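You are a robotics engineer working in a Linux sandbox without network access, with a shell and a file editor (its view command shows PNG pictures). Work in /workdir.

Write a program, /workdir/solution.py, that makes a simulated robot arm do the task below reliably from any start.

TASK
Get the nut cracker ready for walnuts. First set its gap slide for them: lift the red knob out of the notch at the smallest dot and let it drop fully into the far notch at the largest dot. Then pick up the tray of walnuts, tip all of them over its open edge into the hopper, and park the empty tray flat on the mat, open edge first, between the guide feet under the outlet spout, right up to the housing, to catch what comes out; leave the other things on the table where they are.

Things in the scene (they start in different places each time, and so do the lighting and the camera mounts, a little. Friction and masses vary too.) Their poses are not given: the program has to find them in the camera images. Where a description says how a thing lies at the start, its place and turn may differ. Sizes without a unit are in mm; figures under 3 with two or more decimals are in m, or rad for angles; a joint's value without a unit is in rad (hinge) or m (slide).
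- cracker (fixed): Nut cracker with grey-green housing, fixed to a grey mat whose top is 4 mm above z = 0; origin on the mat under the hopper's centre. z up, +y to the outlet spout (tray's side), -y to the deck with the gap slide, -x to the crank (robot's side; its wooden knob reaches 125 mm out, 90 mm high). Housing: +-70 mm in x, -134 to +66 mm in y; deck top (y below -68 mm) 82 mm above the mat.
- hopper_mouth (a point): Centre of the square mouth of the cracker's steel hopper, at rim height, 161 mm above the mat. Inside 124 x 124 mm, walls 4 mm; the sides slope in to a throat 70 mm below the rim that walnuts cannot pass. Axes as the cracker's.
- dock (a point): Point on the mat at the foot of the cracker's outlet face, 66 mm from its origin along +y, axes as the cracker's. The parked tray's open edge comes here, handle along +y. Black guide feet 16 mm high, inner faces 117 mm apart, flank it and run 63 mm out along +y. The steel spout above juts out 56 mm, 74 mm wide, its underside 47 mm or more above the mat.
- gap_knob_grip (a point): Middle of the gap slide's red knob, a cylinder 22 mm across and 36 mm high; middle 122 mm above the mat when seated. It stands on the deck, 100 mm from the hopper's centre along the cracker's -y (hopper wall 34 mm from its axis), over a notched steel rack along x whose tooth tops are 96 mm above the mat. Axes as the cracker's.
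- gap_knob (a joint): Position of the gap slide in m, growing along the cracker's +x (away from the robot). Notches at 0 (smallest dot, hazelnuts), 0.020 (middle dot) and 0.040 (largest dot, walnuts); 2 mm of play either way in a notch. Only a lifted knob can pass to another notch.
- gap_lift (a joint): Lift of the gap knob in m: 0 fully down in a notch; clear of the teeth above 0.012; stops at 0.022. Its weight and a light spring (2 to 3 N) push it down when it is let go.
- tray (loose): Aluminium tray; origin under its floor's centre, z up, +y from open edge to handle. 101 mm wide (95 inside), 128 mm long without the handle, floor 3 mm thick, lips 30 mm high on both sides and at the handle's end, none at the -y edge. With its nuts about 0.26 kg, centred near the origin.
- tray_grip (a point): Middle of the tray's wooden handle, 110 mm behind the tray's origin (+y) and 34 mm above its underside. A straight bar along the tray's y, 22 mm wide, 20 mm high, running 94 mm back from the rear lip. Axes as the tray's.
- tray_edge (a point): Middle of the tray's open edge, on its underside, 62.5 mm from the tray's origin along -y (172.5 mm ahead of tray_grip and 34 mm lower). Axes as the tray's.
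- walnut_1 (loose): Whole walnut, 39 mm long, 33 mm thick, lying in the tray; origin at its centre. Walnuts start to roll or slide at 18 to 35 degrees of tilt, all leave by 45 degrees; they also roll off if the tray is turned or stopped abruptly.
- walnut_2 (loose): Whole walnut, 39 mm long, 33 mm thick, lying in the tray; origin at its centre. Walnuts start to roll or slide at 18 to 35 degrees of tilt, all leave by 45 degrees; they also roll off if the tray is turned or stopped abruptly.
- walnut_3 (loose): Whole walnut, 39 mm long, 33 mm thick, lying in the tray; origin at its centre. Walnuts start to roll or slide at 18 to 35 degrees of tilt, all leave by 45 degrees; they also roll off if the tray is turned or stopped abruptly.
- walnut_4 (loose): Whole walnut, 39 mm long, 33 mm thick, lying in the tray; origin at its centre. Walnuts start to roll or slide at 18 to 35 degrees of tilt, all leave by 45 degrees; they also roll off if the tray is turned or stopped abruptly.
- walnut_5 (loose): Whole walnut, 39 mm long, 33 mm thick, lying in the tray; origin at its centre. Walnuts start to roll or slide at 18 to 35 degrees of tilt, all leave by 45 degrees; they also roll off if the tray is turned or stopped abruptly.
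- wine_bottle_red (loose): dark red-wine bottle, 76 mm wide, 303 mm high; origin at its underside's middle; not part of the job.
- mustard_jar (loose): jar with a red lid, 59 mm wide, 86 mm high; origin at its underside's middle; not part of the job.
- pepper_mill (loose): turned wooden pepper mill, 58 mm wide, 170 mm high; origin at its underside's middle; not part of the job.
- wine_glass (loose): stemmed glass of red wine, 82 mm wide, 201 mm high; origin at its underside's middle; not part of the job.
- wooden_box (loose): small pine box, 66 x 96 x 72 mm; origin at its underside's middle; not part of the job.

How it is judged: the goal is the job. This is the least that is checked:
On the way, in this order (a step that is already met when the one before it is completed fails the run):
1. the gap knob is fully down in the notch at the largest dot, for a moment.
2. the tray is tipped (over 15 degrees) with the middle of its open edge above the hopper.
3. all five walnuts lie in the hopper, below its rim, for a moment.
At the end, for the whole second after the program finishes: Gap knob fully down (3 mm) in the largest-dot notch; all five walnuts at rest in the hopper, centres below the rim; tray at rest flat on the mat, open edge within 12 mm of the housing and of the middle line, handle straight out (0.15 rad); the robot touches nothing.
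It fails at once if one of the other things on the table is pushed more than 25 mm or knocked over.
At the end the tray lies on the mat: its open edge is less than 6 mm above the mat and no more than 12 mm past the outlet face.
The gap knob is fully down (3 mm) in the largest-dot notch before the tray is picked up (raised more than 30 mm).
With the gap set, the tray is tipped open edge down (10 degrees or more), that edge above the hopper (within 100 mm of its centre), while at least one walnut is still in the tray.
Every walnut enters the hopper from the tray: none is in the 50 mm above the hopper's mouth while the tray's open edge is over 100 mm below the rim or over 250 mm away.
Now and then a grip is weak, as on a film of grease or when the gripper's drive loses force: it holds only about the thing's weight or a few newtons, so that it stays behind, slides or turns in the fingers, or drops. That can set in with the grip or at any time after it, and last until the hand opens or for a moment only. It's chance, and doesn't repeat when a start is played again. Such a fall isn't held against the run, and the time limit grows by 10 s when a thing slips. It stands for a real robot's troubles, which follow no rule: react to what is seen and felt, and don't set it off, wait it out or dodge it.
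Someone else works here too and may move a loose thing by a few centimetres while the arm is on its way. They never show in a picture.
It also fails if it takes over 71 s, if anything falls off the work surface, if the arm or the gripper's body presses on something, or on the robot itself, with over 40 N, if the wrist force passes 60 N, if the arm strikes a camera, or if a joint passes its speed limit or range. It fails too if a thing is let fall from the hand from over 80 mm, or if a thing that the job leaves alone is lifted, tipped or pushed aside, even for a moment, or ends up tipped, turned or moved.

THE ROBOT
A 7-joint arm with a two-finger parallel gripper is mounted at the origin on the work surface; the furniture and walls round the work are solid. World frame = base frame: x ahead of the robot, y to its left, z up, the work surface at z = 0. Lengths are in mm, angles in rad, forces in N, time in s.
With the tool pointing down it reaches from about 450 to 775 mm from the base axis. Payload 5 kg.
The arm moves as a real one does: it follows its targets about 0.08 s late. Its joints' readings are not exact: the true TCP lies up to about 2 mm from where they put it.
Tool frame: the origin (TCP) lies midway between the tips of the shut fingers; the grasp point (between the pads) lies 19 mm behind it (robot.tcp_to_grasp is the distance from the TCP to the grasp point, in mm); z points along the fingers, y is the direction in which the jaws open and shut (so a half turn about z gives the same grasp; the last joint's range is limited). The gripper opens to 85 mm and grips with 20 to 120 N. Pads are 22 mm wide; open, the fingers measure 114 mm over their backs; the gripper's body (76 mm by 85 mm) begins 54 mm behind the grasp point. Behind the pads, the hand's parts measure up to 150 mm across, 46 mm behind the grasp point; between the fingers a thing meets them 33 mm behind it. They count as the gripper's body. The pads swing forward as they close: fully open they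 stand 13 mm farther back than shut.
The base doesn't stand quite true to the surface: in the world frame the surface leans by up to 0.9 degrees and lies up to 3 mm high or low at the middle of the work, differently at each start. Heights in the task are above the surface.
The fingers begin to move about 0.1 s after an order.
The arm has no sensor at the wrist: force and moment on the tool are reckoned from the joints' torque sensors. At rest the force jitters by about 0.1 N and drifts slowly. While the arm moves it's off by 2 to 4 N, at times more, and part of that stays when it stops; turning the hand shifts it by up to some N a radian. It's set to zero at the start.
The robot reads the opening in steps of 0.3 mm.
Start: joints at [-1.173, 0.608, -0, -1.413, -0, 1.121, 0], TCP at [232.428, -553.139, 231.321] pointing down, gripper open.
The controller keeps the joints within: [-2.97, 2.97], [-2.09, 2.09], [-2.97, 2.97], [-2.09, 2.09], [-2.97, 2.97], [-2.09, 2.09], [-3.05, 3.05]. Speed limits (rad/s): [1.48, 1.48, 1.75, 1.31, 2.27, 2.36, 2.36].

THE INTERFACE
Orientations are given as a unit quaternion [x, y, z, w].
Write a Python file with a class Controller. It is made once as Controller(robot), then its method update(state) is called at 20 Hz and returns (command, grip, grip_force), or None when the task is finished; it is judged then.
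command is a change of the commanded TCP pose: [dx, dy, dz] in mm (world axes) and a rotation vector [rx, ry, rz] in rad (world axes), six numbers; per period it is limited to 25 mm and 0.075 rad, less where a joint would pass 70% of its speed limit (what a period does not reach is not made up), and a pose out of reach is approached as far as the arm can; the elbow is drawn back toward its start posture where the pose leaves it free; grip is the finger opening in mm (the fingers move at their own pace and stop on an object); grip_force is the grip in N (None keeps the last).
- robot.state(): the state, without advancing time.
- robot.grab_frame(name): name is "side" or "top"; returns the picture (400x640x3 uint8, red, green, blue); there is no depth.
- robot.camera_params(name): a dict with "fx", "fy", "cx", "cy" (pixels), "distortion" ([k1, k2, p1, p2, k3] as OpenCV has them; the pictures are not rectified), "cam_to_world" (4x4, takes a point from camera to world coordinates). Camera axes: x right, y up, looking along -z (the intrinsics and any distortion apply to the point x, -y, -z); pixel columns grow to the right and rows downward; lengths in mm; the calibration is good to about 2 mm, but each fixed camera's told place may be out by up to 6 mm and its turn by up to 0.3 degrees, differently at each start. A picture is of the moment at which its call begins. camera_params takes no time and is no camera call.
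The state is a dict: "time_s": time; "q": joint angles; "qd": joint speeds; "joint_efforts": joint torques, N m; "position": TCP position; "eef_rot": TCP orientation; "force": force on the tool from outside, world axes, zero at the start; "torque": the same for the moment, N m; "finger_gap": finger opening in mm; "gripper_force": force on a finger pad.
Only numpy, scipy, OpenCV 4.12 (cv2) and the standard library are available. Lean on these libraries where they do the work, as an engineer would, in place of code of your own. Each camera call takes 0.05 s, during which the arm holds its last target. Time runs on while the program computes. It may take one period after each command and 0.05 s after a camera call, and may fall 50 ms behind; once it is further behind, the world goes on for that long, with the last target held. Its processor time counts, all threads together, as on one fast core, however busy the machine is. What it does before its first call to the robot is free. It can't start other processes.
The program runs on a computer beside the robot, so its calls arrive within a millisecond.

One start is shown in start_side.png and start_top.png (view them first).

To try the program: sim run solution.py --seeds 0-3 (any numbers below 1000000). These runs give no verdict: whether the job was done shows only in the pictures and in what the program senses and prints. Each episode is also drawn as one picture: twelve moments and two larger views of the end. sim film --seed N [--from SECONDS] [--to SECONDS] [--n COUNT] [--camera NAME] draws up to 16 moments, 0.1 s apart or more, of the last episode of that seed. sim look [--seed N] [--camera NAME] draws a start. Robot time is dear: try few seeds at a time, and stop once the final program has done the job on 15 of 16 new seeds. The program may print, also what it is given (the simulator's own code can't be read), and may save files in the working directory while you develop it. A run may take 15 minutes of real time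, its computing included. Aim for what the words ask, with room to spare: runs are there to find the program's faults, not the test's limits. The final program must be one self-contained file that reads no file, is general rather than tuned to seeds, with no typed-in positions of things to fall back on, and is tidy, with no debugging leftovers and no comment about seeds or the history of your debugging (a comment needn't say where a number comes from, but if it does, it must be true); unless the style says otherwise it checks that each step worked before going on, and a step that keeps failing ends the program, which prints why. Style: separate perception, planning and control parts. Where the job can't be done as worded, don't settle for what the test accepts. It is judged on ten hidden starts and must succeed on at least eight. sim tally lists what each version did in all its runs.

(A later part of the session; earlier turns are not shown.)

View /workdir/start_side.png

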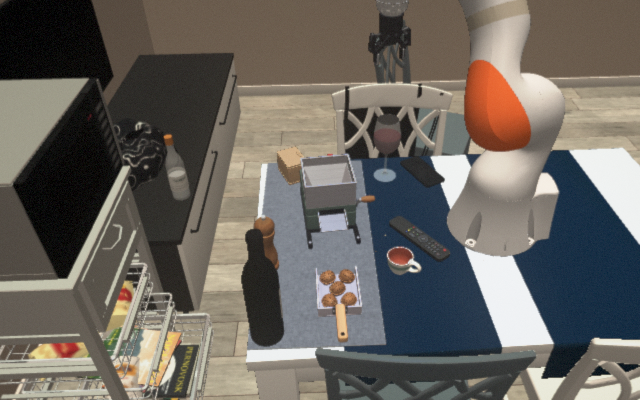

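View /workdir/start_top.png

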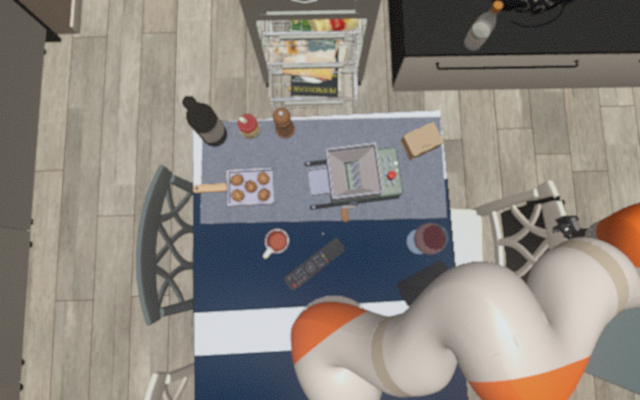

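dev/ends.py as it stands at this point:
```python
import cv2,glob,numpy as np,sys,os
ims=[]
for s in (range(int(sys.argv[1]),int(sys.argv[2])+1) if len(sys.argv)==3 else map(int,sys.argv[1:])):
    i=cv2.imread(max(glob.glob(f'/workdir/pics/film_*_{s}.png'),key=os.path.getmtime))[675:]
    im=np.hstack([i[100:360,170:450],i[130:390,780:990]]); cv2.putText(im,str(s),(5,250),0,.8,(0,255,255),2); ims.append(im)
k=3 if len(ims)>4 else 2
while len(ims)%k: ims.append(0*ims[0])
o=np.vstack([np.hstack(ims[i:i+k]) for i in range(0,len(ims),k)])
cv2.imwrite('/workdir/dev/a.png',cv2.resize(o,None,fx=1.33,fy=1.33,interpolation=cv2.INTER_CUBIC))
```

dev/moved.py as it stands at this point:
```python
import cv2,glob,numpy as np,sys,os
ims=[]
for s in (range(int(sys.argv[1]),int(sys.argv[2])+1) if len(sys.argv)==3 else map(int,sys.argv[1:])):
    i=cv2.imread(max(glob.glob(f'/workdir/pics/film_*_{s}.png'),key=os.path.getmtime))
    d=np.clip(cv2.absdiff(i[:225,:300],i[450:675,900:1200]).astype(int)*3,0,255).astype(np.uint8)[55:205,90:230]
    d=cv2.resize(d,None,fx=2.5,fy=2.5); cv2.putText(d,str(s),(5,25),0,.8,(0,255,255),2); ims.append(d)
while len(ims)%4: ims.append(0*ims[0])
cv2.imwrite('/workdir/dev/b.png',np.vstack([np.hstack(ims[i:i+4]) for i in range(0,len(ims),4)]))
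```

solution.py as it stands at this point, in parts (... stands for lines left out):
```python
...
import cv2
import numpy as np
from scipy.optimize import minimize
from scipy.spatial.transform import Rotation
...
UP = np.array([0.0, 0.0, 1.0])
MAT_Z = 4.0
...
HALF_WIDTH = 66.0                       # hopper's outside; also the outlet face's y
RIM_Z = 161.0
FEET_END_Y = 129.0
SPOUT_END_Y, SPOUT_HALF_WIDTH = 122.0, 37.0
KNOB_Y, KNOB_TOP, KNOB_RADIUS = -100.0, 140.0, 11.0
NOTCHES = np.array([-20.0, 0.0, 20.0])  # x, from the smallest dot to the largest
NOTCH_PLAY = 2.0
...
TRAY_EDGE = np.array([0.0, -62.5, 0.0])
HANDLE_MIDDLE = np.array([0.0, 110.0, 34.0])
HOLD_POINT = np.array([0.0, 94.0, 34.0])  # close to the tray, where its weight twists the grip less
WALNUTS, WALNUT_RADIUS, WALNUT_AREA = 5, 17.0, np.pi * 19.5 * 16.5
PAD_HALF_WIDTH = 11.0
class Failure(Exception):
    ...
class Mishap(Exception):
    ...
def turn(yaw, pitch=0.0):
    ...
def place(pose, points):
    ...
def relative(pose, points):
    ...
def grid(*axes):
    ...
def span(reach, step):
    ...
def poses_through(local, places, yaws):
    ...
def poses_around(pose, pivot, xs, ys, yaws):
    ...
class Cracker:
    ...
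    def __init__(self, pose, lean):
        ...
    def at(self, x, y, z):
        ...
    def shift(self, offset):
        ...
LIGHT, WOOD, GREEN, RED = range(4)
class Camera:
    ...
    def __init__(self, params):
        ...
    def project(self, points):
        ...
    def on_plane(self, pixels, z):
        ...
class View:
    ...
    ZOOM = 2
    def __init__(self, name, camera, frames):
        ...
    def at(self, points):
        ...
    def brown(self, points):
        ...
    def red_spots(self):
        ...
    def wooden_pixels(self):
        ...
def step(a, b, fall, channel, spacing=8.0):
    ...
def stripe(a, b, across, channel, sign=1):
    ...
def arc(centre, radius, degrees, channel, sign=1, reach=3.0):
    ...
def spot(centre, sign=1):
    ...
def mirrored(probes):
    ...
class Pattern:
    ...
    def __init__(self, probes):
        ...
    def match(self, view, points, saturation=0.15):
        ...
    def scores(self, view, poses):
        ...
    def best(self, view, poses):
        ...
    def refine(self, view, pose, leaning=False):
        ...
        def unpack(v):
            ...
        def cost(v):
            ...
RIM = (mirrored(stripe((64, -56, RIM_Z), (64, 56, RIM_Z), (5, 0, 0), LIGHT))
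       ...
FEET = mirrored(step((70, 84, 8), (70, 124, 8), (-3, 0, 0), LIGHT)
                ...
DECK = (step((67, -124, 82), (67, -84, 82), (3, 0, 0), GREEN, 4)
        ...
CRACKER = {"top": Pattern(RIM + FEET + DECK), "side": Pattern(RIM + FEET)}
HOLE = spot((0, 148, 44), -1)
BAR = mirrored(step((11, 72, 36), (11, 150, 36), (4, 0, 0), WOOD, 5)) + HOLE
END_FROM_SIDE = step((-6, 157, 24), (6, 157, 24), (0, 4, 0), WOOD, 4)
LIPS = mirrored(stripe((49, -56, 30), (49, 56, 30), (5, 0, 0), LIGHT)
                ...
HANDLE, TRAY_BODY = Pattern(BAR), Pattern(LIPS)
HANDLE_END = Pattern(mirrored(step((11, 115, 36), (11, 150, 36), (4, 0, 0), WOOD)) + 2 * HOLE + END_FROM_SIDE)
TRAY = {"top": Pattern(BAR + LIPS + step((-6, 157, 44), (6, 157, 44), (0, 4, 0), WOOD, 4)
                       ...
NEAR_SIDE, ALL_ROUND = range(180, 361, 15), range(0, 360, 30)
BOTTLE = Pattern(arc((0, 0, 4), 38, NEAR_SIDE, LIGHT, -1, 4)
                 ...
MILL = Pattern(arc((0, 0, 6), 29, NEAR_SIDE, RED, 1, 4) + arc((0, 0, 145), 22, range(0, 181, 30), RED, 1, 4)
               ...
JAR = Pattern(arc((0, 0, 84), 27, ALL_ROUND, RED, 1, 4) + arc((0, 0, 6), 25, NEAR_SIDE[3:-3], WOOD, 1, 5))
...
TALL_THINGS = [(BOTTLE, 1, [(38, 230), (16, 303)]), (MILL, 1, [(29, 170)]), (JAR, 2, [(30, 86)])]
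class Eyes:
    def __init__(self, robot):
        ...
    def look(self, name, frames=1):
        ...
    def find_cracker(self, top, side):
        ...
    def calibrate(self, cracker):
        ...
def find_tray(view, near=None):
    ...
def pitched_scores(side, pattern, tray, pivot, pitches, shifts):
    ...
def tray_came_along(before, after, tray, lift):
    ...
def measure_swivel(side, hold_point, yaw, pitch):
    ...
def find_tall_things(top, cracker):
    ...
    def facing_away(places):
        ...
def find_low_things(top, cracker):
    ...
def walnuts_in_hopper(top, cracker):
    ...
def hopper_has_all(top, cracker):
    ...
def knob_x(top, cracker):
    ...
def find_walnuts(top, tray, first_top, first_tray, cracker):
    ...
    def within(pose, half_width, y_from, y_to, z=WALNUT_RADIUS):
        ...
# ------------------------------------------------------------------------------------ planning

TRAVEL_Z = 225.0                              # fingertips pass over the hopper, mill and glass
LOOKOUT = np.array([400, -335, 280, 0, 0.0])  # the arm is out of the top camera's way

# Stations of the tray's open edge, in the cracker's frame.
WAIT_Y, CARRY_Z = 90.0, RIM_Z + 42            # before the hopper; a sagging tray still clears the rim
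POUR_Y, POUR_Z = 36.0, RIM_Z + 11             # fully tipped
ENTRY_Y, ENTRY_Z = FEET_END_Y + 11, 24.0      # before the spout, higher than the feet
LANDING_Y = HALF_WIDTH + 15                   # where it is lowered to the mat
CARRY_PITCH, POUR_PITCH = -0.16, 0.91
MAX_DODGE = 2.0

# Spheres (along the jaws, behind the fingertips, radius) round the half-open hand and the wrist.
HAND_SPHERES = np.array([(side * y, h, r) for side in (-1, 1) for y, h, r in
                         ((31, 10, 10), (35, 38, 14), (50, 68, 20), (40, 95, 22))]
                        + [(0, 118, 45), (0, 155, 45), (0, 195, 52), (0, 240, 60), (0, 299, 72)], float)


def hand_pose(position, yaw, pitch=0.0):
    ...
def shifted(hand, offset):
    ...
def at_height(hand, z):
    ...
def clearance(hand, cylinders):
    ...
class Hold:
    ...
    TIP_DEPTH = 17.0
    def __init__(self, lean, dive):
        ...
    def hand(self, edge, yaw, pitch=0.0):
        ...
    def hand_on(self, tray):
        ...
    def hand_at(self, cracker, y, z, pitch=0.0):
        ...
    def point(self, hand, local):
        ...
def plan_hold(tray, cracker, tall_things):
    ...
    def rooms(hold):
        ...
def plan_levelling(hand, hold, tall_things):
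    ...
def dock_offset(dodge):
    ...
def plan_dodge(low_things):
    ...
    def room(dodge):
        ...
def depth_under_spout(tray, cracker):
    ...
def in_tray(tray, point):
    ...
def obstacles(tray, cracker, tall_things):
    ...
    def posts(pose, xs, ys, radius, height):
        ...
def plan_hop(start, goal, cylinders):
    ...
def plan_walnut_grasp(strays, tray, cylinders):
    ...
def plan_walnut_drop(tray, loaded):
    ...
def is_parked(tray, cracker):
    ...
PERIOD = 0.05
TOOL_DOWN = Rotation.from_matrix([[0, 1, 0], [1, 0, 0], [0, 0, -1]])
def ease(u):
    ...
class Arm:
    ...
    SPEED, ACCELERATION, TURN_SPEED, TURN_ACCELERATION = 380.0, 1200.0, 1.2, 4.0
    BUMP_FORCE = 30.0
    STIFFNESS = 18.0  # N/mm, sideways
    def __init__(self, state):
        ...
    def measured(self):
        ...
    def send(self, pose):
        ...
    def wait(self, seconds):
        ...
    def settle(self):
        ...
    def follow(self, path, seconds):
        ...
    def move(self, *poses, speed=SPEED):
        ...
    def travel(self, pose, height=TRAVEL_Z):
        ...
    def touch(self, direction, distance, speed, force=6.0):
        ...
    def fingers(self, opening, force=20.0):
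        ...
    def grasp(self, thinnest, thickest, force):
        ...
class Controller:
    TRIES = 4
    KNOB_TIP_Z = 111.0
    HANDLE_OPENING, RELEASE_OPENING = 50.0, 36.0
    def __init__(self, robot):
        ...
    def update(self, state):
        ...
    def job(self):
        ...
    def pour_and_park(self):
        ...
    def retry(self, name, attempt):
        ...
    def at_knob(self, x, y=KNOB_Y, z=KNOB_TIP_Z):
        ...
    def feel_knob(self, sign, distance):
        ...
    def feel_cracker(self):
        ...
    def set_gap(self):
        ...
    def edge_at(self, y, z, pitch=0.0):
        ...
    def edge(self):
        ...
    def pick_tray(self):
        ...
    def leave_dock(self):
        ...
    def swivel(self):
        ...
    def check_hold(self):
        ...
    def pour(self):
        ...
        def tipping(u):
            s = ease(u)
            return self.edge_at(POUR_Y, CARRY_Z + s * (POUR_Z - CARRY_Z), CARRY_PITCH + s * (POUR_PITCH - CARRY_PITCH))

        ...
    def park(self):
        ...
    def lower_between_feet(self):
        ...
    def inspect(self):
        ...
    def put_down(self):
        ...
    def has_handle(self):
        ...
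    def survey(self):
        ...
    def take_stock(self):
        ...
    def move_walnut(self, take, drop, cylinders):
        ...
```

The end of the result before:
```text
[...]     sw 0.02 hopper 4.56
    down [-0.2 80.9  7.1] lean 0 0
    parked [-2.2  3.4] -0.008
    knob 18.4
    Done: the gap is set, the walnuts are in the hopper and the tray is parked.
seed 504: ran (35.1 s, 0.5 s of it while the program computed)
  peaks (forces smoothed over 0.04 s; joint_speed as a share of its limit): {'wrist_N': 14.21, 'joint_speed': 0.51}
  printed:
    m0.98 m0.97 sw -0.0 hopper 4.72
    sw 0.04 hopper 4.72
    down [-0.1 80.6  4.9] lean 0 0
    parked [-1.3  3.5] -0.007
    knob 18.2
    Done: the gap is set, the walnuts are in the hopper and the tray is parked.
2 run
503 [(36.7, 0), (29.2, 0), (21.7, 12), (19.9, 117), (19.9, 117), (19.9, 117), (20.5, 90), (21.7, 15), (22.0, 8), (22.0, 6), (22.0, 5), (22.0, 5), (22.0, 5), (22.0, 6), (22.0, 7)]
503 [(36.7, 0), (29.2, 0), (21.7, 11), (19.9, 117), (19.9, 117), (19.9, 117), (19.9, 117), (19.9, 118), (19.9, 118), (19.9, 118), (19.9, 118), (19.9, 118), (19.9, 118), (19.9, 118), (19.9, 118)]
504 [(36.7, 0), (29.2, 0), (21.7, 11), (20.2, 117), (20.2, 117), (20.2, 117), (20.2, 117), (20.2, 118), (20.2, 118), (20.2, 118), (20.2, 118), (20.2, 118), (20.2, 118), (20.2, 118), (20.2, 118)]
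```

```bash
cd /workdir && md5sum solution.py; sim run solution.py --seeds 508-515 | grep -v drawn; python3 dev/ends.py 508 515; python3 dev/moved.py 508 515
```

View /workdir/dev/a.png

View /workdir/dev/b.png

```text
09f7267cb2c445e49cb758142691eab5  solution.py
seed 508: ran (35.96 s, 0.51 s of it while the program computed)
  peaks (forces smoothed over 0.04 s; joint_speed as a share of its limit): {'wrist_N': 17.33, 'joint_speed': 0.62}
  printed:
    Done: the gap is set, the walnuts are in the hopper and the tray is parked.
seed 509: ran (40.96 s, 0.71 s of it while the program computed)
  peaks (forces smoothed over 0.04 s; joint_speed as a share of its limit): {'wrist_N': 10.69, 'joint_speed': 0.61}
  printed:
    While picking up the tray: the grip gave way.
    Done: the gap is set, the walnuts are in the hopper and the tray is parked.
seed 510: ran (35.26 s, 0.46 s of it while the program computed)
  peaks (forces smoothed over 0.04 s; joint_speed as a share of its limit): {'wrist_N': 17.59, 'joint_speed': 0.53}
  printed:
    Done: the gap is set, the walnuts are in the hopper and the tray is parked.
seed 511: ran (36.16 s, 0.56 s of it while the program computed)
  peaks (forces smoothed over 0.04 s; joint_speed as a share of its limit): {'wrist_N': 14.12, 'joint_speed': 0.54}
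  printed:
    Done: the gap is set, the walnuts are in the hopper and the tray is parked.
seed 512: ran (35.43 s, 0.53 s of it while the program computed)
  peaks (forces smoothed over 0.04 s; joint_speed as a share of its limit): {'wrist_N': 12.94, 'joint_speed': 0.53}
  printed:
    Done: the gap is set, the walnuts are in the hopper and the tray is parked.
seed 513: ran (34.77 s, 0.47 s of it while the program computed)
  peaks (forces smoothed over 0.04 s; joint_speed as a share of its limit): {'wrist_N': 20.63, 'joint_speed': 0.56}
  printed:
    Done: the gap is set, the walnuts are in the hopper and the tray is parked.
seed 514: ran (36.02 s, 0.47 s of it while the program computed)
  peaks (forces smoothed over 0.04 s; joint_speed as a share of its limit): {'wrist_N': 16.15, 'joint_speed': 0.61}
  printed:
    Done: the gap is set, the walnuts are in the hopper and the tray is parked.
seed 515: ran (53.47 s, 0.87 s of it while the program computed)
  peaks (forces smoothed over 0.04 s; joint_speed as a share of its limit): {'wrist_N': 27.57, 'joint_speed': 0.51}
  printed:
    With the tray: the tray lands on something above the mat.
    Done: the gap is set, the walnuts are in the hopper and the tray is parked.
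8 run
```

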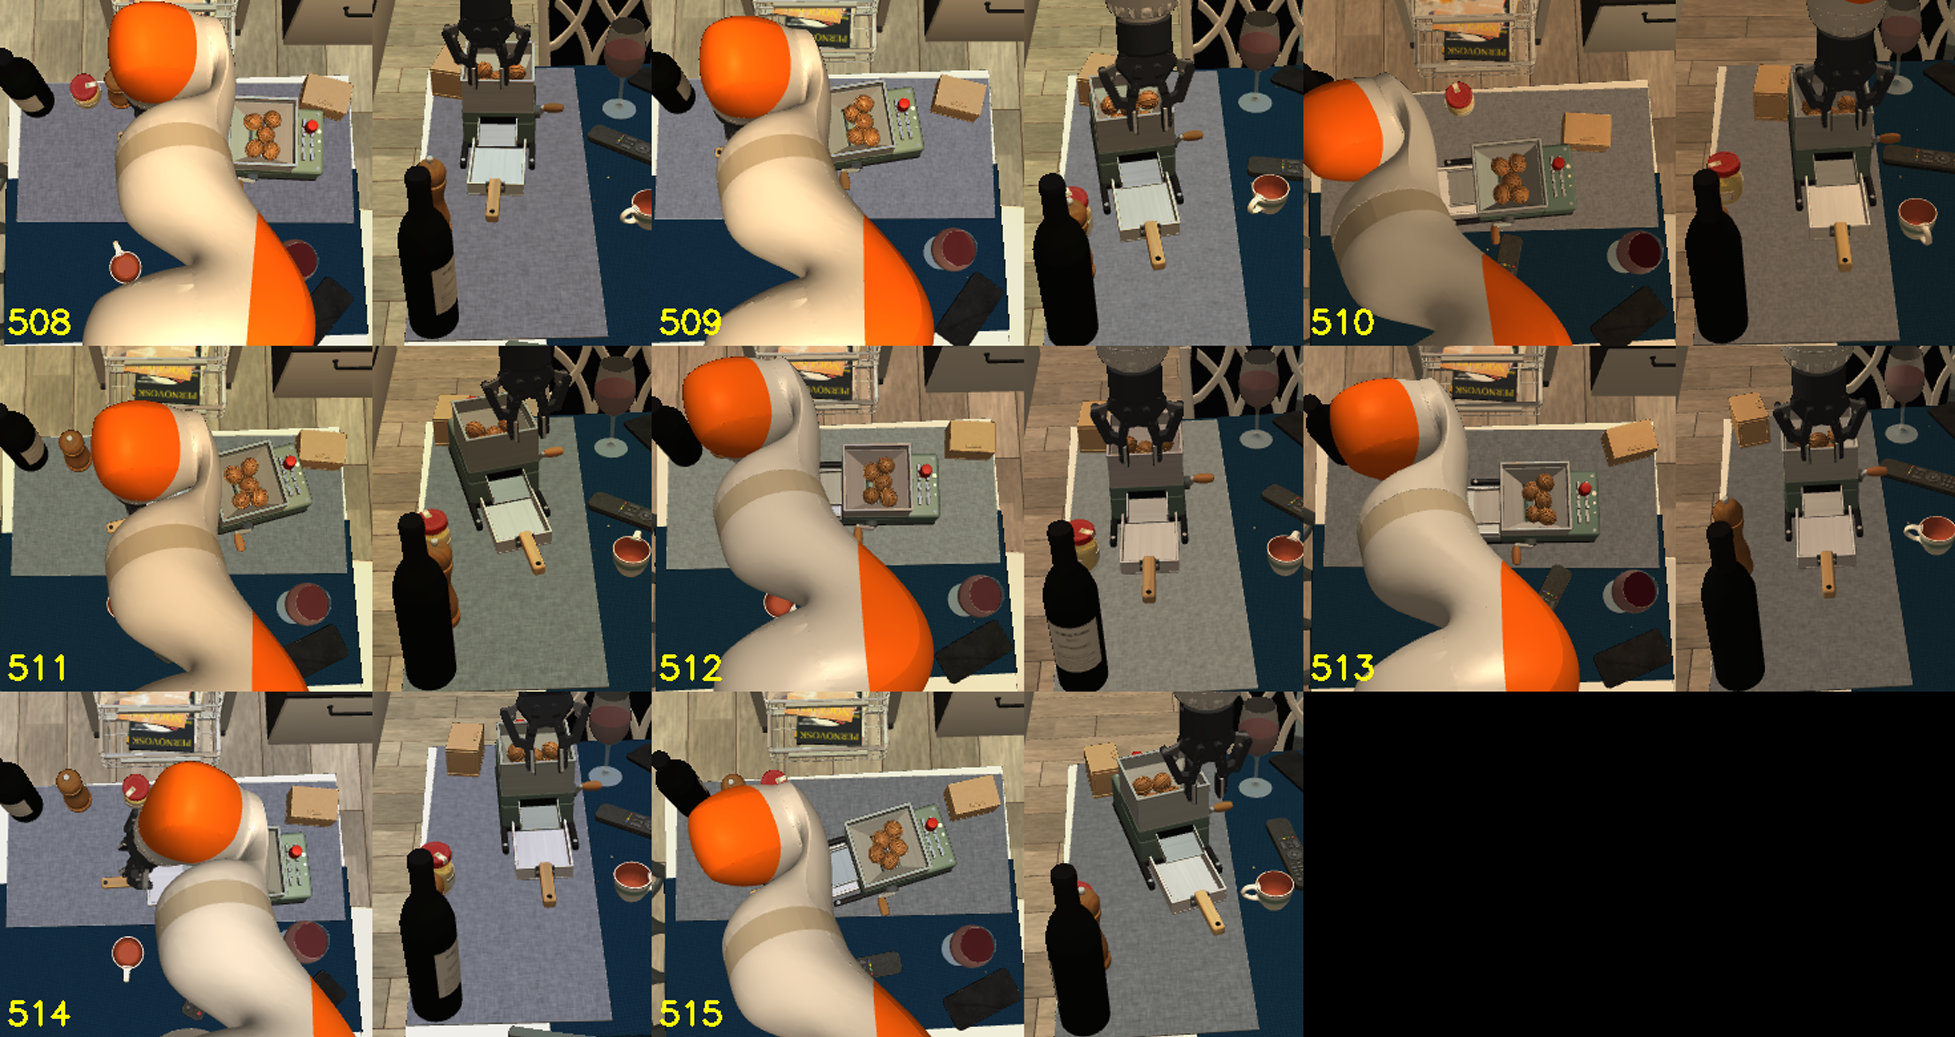

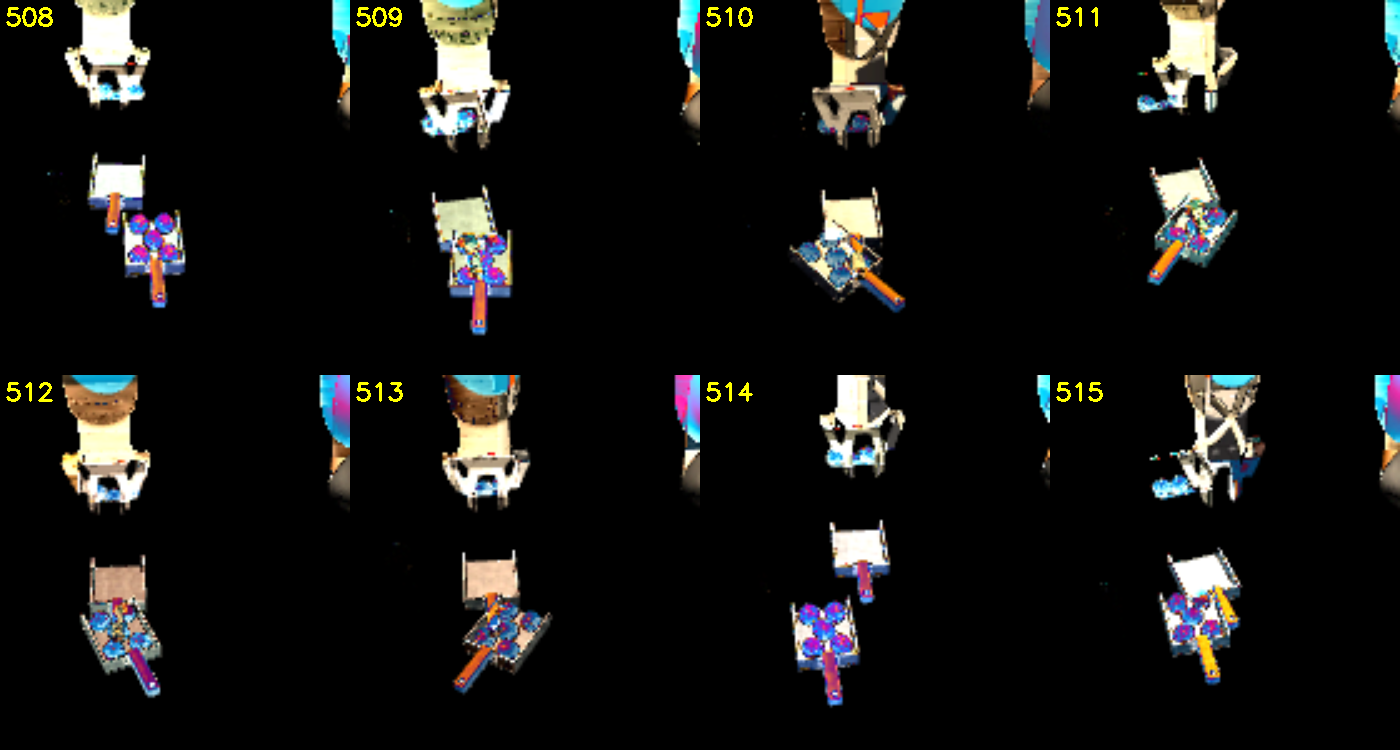

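```bash
cd /workdir && sim film --seed 514 --from 26.3 --to 26.9 --n 2 --camera top | tee /tmp/o; python3 -c "
import cv2
p=open('/tmp/o').read().split()[-1]; i=cv2.imread(p); print(i.shape); cv2.imwrite('dev/c.png',cv2.resize(i[:, :600] if i.shape[0]<300 else i,None,fx=2.5,fy=2.5,interpolation=cv2.INTER_CUBIC))"; sim tally | tail -25; md5sum solution.py; grep -n -i "seed\|open(\|debug" solution.py
```

View /workdir/dev/c.png

```text
picture: /workdir/pics/part_12_514.png
(450, 1200, 3)
versions 1-12: 65 runs
version 13, dev/logged.py: 2 runs, on seeds 0-1; peak wrist force 21 N, highest fall 78 mm, largest shift of a thing to be left alone 0 mm
version 14, solution.py: 8 runs, on seeds 200-207; peak wrist force 20 N, highest fall 80 mm, largest shift of a thing to be left alone 0 mm
version 15, dev/logged.py: 5 runs, on seeds 304,311,313,316,343; peak wrist force 20 N, highest fall 68 mm, largest shift of a thing to be left alone 0 mm
version 16, dev/logged.py: 3 runs, on seeds 304,343,401; peak wrist force 20 N, highest fall 76 mm, largest shift of a thing to be left alone 0 mm
version 17, solution.py: 8 runs, on seeds 400-407; peak wrist force 24 N, highest fall 73 mm, largest shift of a thing to be left alone 0 mm
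version 18, dev/logged.py: 1 runs, on seeds 401; peak wrist force 20 N, highest fall 0 mm, largest shift of a thing to be left alone 0 mm
version 19, dev/logged.py: 2 runs, on seeds 401,405; peak wrist force 20 N, highest fall 65 mm, largest shift of a thing to be left alone 0 mm
version 20, dev/logged.py: 1 runs, on seeds 401; peak wrist force 20 N, highest fall 75 mm, largest shift of a thing to be left alone 0 mm
version 21, solution.py: 8 runs, on seeds 410-417; peak wrist force 26 N, highest fall 66 mm, largest shift of a thing to be left alone 0 mm
version 22, dev/logged.py: 2 runs, on seeds 412,415; peak wrist force 21 N, highest fall 77 mm, largest shift of a thing to be left alone 0 mm
version 23, dev/logged.py: 3 runs, on seeds 415,503-504; peak wrist force 17 N, highest fall 66 mm, largest shift of a thing to be left alone 0 mm
version 24, solution.py as it stands: 16 runs, on seeds 500-515; peak wrist force 28 N, highest fall 80 mm, largest shift of a thing to be left alone 0 mm
09f7267cb2c445e49cb758142691eab5  solution.py
```

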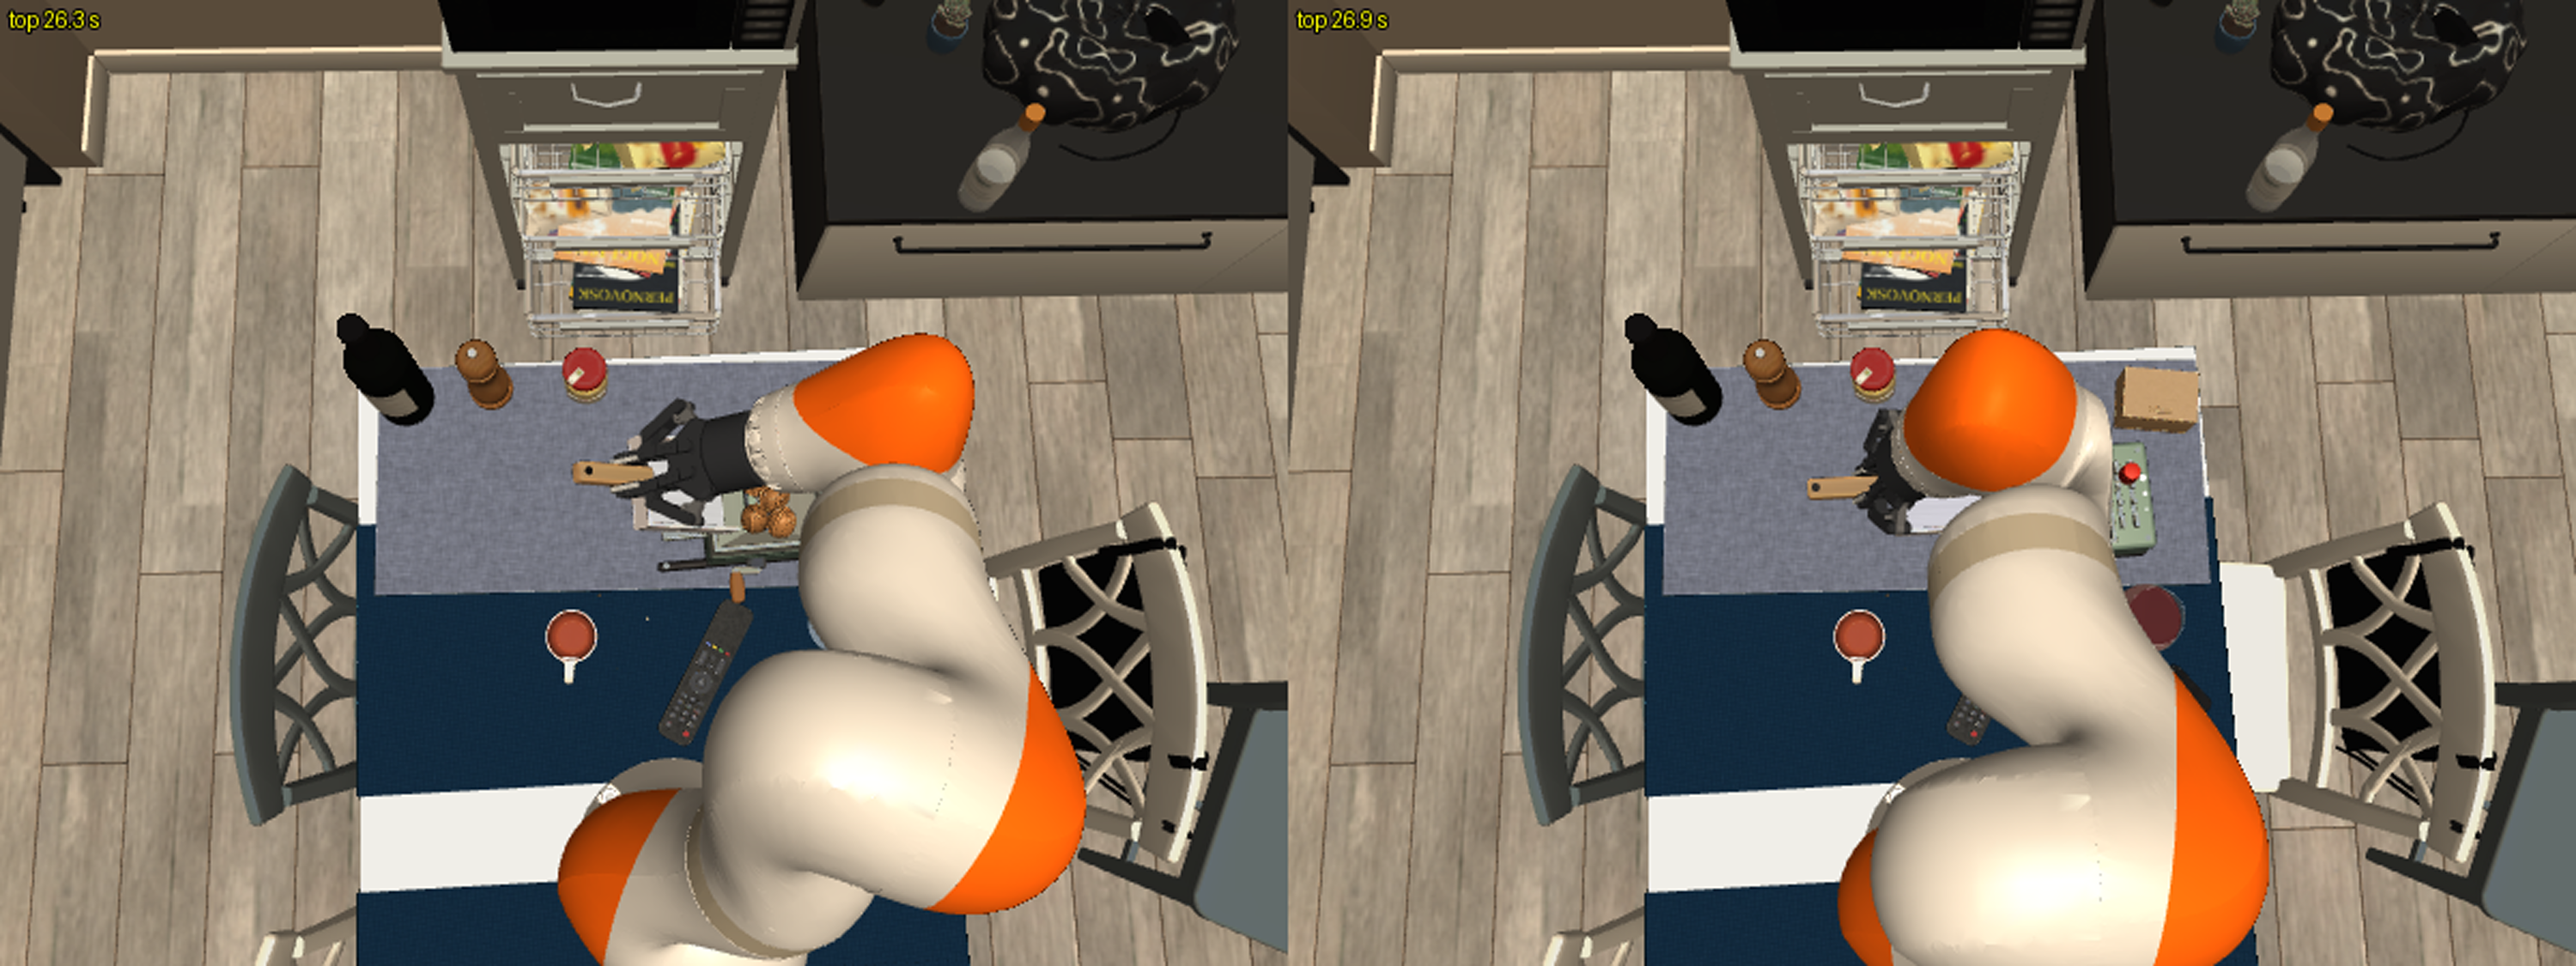

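```bash
cd /workdir && cp solution.py dev/v_frozen2.py && python3 - <<'P'
s=open('solution.py').read()
def rep(a,b):
    global s
    assert s.count(a)==1,a
    s=s.replace(a,b)
rep('''POUR_Y, POUR_Z = 36.0, RIM_Z + 11             # fully tipped
''','''POUR_Y, POUR_Z = 30.0, RIM_Z + 4              # low, so that the walnuts' fall is short
''')
rep('''CARRY_PITCH, POUR_PITCH = -0.16, 0.91
''','''CARRY_PITCH, POUR_PITCH = -0.16, 0.91
SPILL_PITCH = 0.42                            # the edge is down at POUR_Z by this tilt
''')
rep('''            s = ease(u)
            return self.edge_at(POUR_Y, CARRY_Z + s * (POUR_Z - CARRY_Z), CARRY_PITCH + s * (POUR_PITCH - CARRY_PITCH))
''','''            pitch = CARRY_PITCH + ease(u) * (POUR_PITCH - CARRY_PITCH)
            return self.edge_at(POUR_Y, np.interp(pitch, (CARRY_PITCH, SPILL_PITCH), (CARRY_Z, POUR_Z)), pitch)
''')
open('solution.py','w').write(s)
P
md5sum solution.py; sim run solution.py --seeds 600-603 | grep -v drawn; sim tally | tail -1
```

```text
0f15bad9955f80e29d163a8246d52e97  solution.py
seed 600: ran (35.34 s, 0.54 s of it while the program computed)
  peaks (forces smoothed over 0.04 s; joint_speed as a share of its limit): {'wrist_N': 15.9, 'joint_speed': 0.5}
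  printed:
    Done: the gap is set, the walnuts are in the hopper and the tray is parked.
seed 601: ran (35.64 s, 0.54 s of it while the program computed)
  peaks (forces smoothed over 0.04 s; joint_speed as a share of its limit): {'wrist_N': 14.79, 'joint_speed': 0.52}
  printed:
    Done: the gap is set, the walnuts are in the hopper and the tray is parked.
seed 602: ran (35.31 s, 0.56 s of it while the program computed)
  peaks (forces smoothed over 0.04 s; joint_speed as a share of its limit): {'wrist_N': 14.71, 'joint_speed': 0.54}
  printed:
    Done: the gap is set, the walnuts are in the hopper and the tray is parked.
seed 603: ran (35.4 s, 0.5 s of it while the program computed)
  peaks (forces smoothed over 0.04 s; joint_speed as a share of its limit): {'wrist_N': 16.75, 'joint_speed': 0.53}
  printed:
    Done: the gap is set, the walnuts are in the hopper and the tray is parked.
4 run
version 25, solution.py as it stands: 4 runs, on seeds 600-603; peak wrist force 17 N, highest fall 51 mm, largest shift of a thing to be left alone 0 mm
```

```bash
cd /workdir && sim run solution.py --seeds 604-609 | grep -v drawn; sim tally | tail -1; python3 dev/ends.py 600 608
```

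View /workdir/dev/a.png

```text
seed 604: ran (35.64 s, 0.54 s of it while the program computed)
  peaks (forces smoothed over 0.04 s; joint_speed as a share of its limit): {'wrist_N': 18.82, 'joint_speed': 0.52}
  printed:
    Done: the gap is set, the walnuts are in the hopper and the tray is parked.
seed 605: ran (36.68 s, 0.57 s of it while the program computed)
  peaks (forces smoothed over 0.04 s; joint_speed as a share of its limit): {'wrist_N': 14.6, 'joint_speed': 0.54}
  printed:
    Done: the gap is set, the walnuts are in the hopper and the tray is parked.
seed 606: ran (35.68 s, 0.57 s of it while the program computed)
  peaks (forces smoothed over 0.04 s; joint_speed as a share of its limit): {'wrist_N': 15.78, 'joint_speed': 0.51}
  printed:
    Done: the gap is set, the walnuts are in the hopper and the tray is parked.
seed 607: ran (35.3 s, 0.55 s of it while the program computed)
  peaks (forces smoothed over 0.04 s; joint_speed as a share of its limit): {'wrist_N': 18.24, 'joint_speed': 0.54}
  printed:
    Done: the gap is set, the walnuts are in the hopper and the tray is parked.
seed 608: ran (35.88 s, 0.47 s of it while the program computed)
  peaks (forces smoothed over 0.04 s; joint_speed as a share of its limit): {'wrist_N': 16.14, 'joint_speed': 0.53}
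  printed:
    Done: the gap is set, the walnuts are in the hopper and the tray is parked.
seed 609: ran (35.13 s, 0.63 s of it while the program computed)
  peaks (forces smoothed over 0.04 s; joint_speed as a share of its limit): {'wrist_N': 16.59, 'joint_speed': 0.53}
  printed:
    Done: the gap is set, the walnuts are in the hopper and the tray is parked.
6 run
version 25, solution.py as it stands: 10 runs, on seeds 600-609; peak wrist force 19 N, highest fall 55 mm, largest shift of a thing to be left alone 0 mm
```

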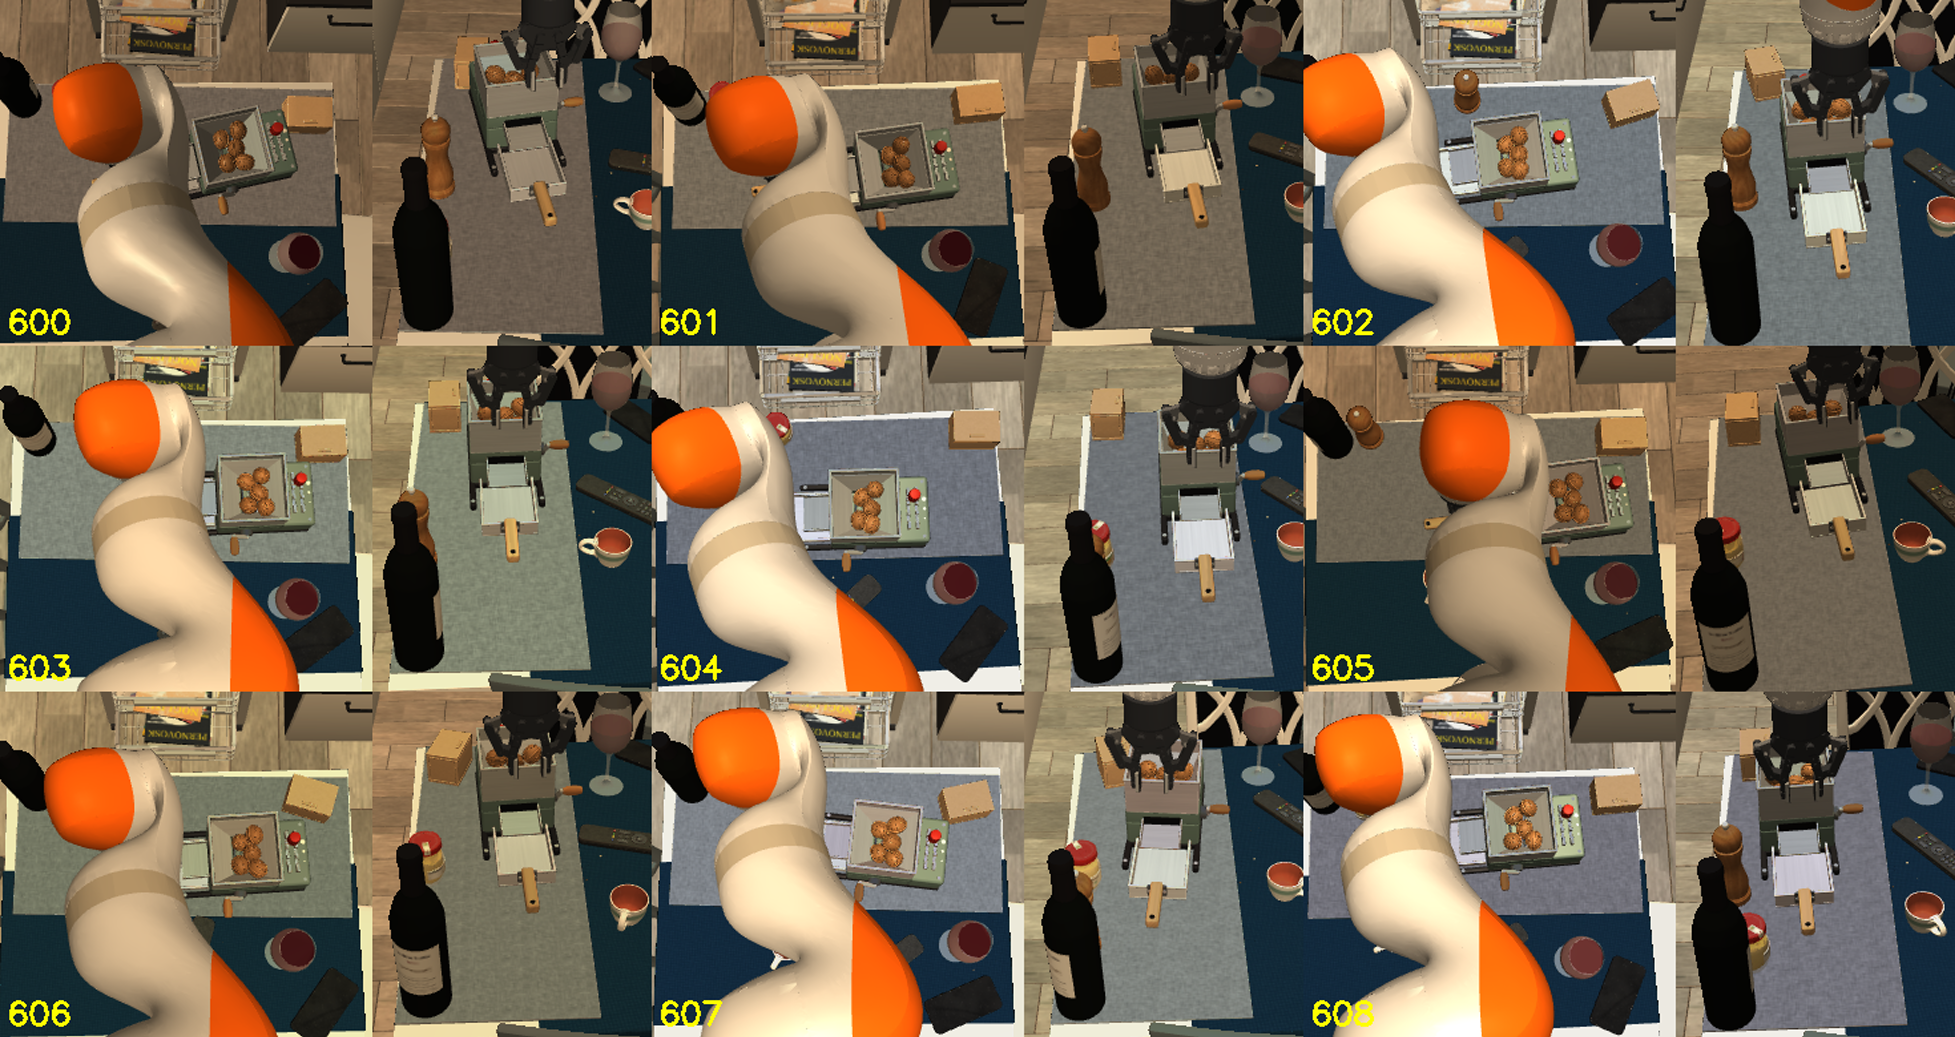

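```bash
cd /workdir && sim run solution.py --seeds 610-615 | grep -v drawn; sim tally | tail -1; md5sum solution.py; awk 'length>120' solution.py; python3 dev/ends.py 609 615
```

View /workdir/dev/a.png

```text
seed 610: ran (35.15 s, 0.55 s of it while the program computed)
  peaks (forces smoothed over 0.04 s; joint_speed as a share of its limit): {'wrist_N': 14.75, 'joint_speed': 0.58}
  printed:
    Done: the gap is set, the walnuts are in the hopper and the tray is parked.
seed 611: ran (37.93 s, 0.72 s of it while the program computed)
  peaks (forces smoothed over 0.04 s; joint_speed as a share of its limit): {'wrist_N': 22.46, 'joint_speed': 0.54}
  printed:
    No walnut is seen outside the hopper; one is taken to lie under the others.
    Done: the gap is set, the walnuts are in the hopper and the tray is parked.
seed 612: ran (35.24 s, 0.54 s of it while the program computed)
  peaks (forces smoothed over 0.04 s; joint_speed as a share of its limit): {'wrist_N': 16.86, 'joint_speed': 0.53}
  printed:
    Done: the gap is set, the walnuts are in the hopper and the tray is parked.
seed 613: ran (35.7 s, 0.65 s of it while the program computed)
  peaks (forces smoothed over 0.04 s; joint_speed as a share of its limit): {'wrist_N': 16.46, 'joint_speed': 0.49}
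  printed:
    Done: the gap is set, the walnuts are in the hopper and the tray is parked.
seed 614: ran (35.48 s, 0.57 s of it while the program computed)
  peaks (forces smoothed over 0.04 s; joint_speed as a share of its limit): {'wrist_N': 15.48, 'joint_speed': 0.53}
  printed:
    Done: the gap is set, the walnuts are in the hopper and the tray is parked.
seed 615: ran (35.86 s, 0.61 s of it while the program computed)
  peaks (forces smoothed over 0.04 s; joint_speed as a share of its limit): {'wrist_N': 13.3, 'joint_speed': 0.52}
  printed:
    Done: the gap is set, the walnuts are in the hopper and the tray is parked.
6 run
version 25, solution.py as it stands: 16 runs, on seeds 600-615; peak wrist force 22 N, highest fall 58 mm, largest shift of a thing to be left alone 0 mm
0f15bad9955f80e29d163a8246d52e97  solution.py
```

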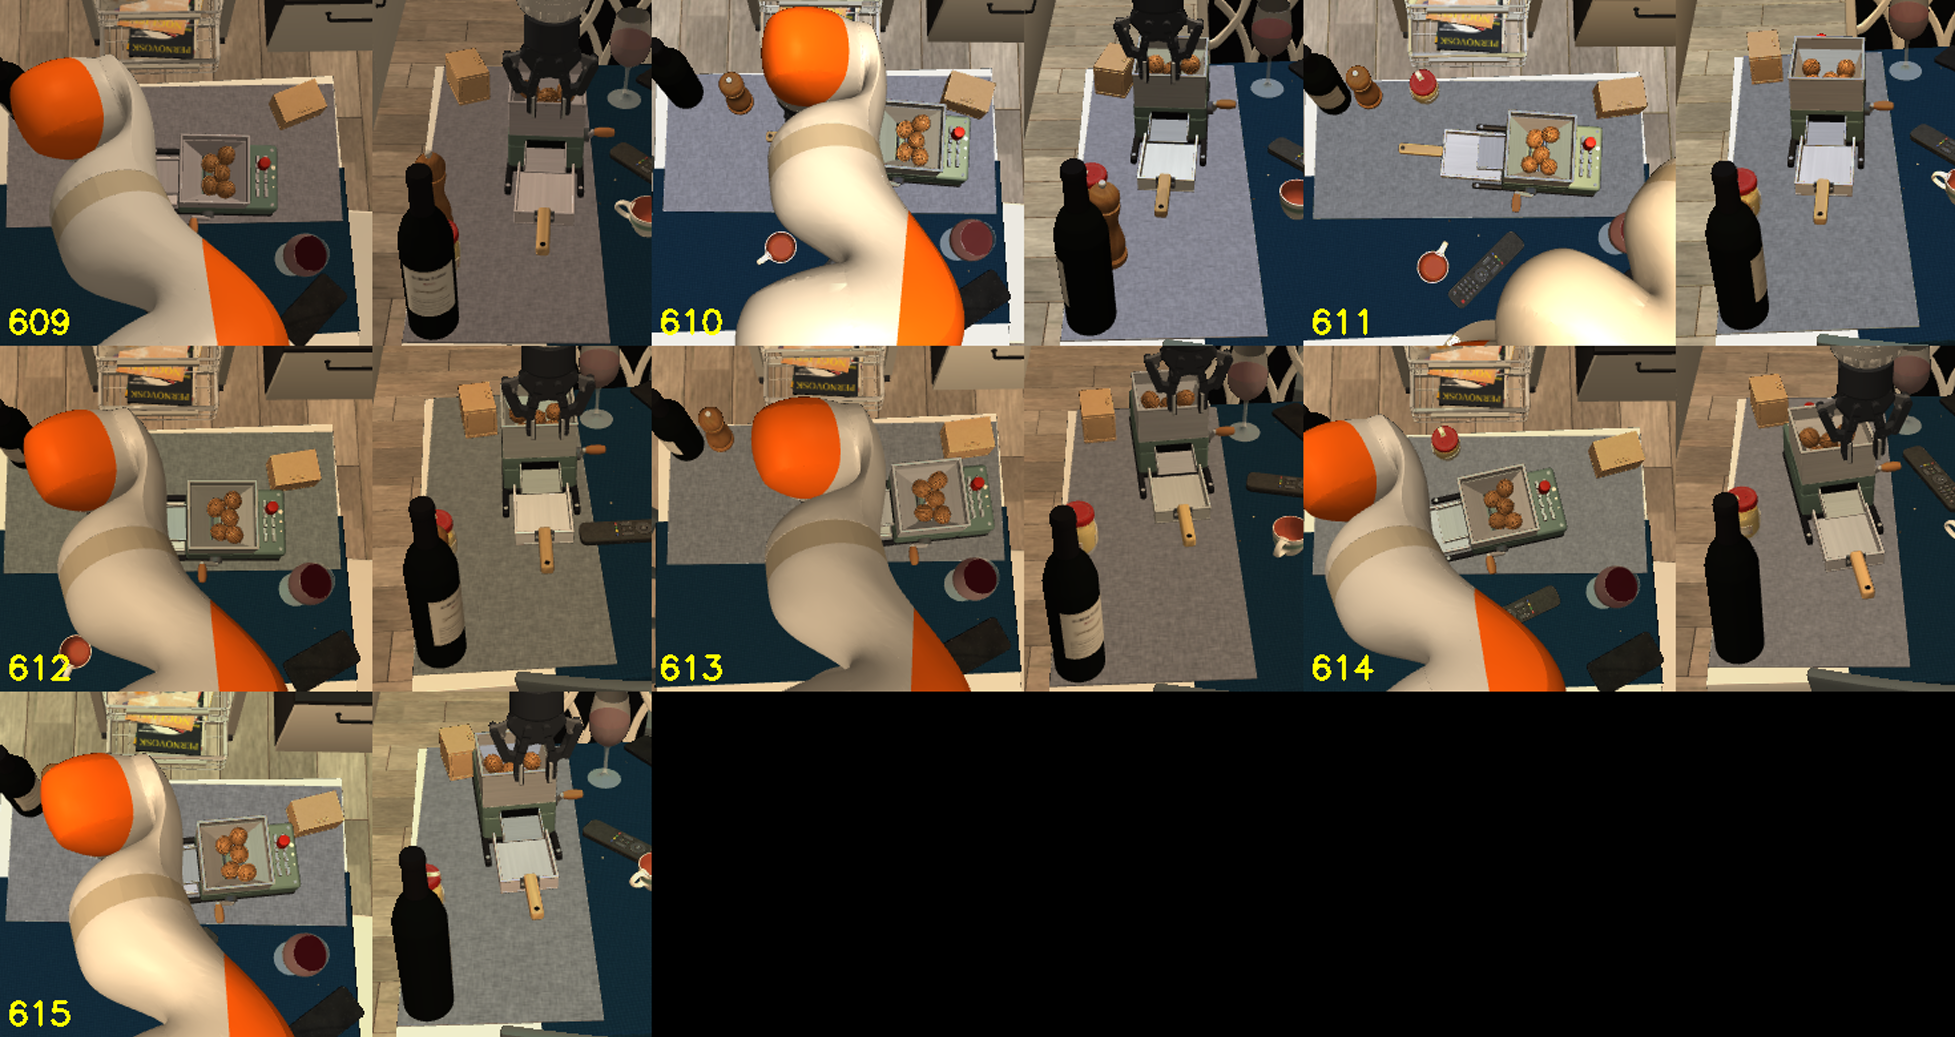

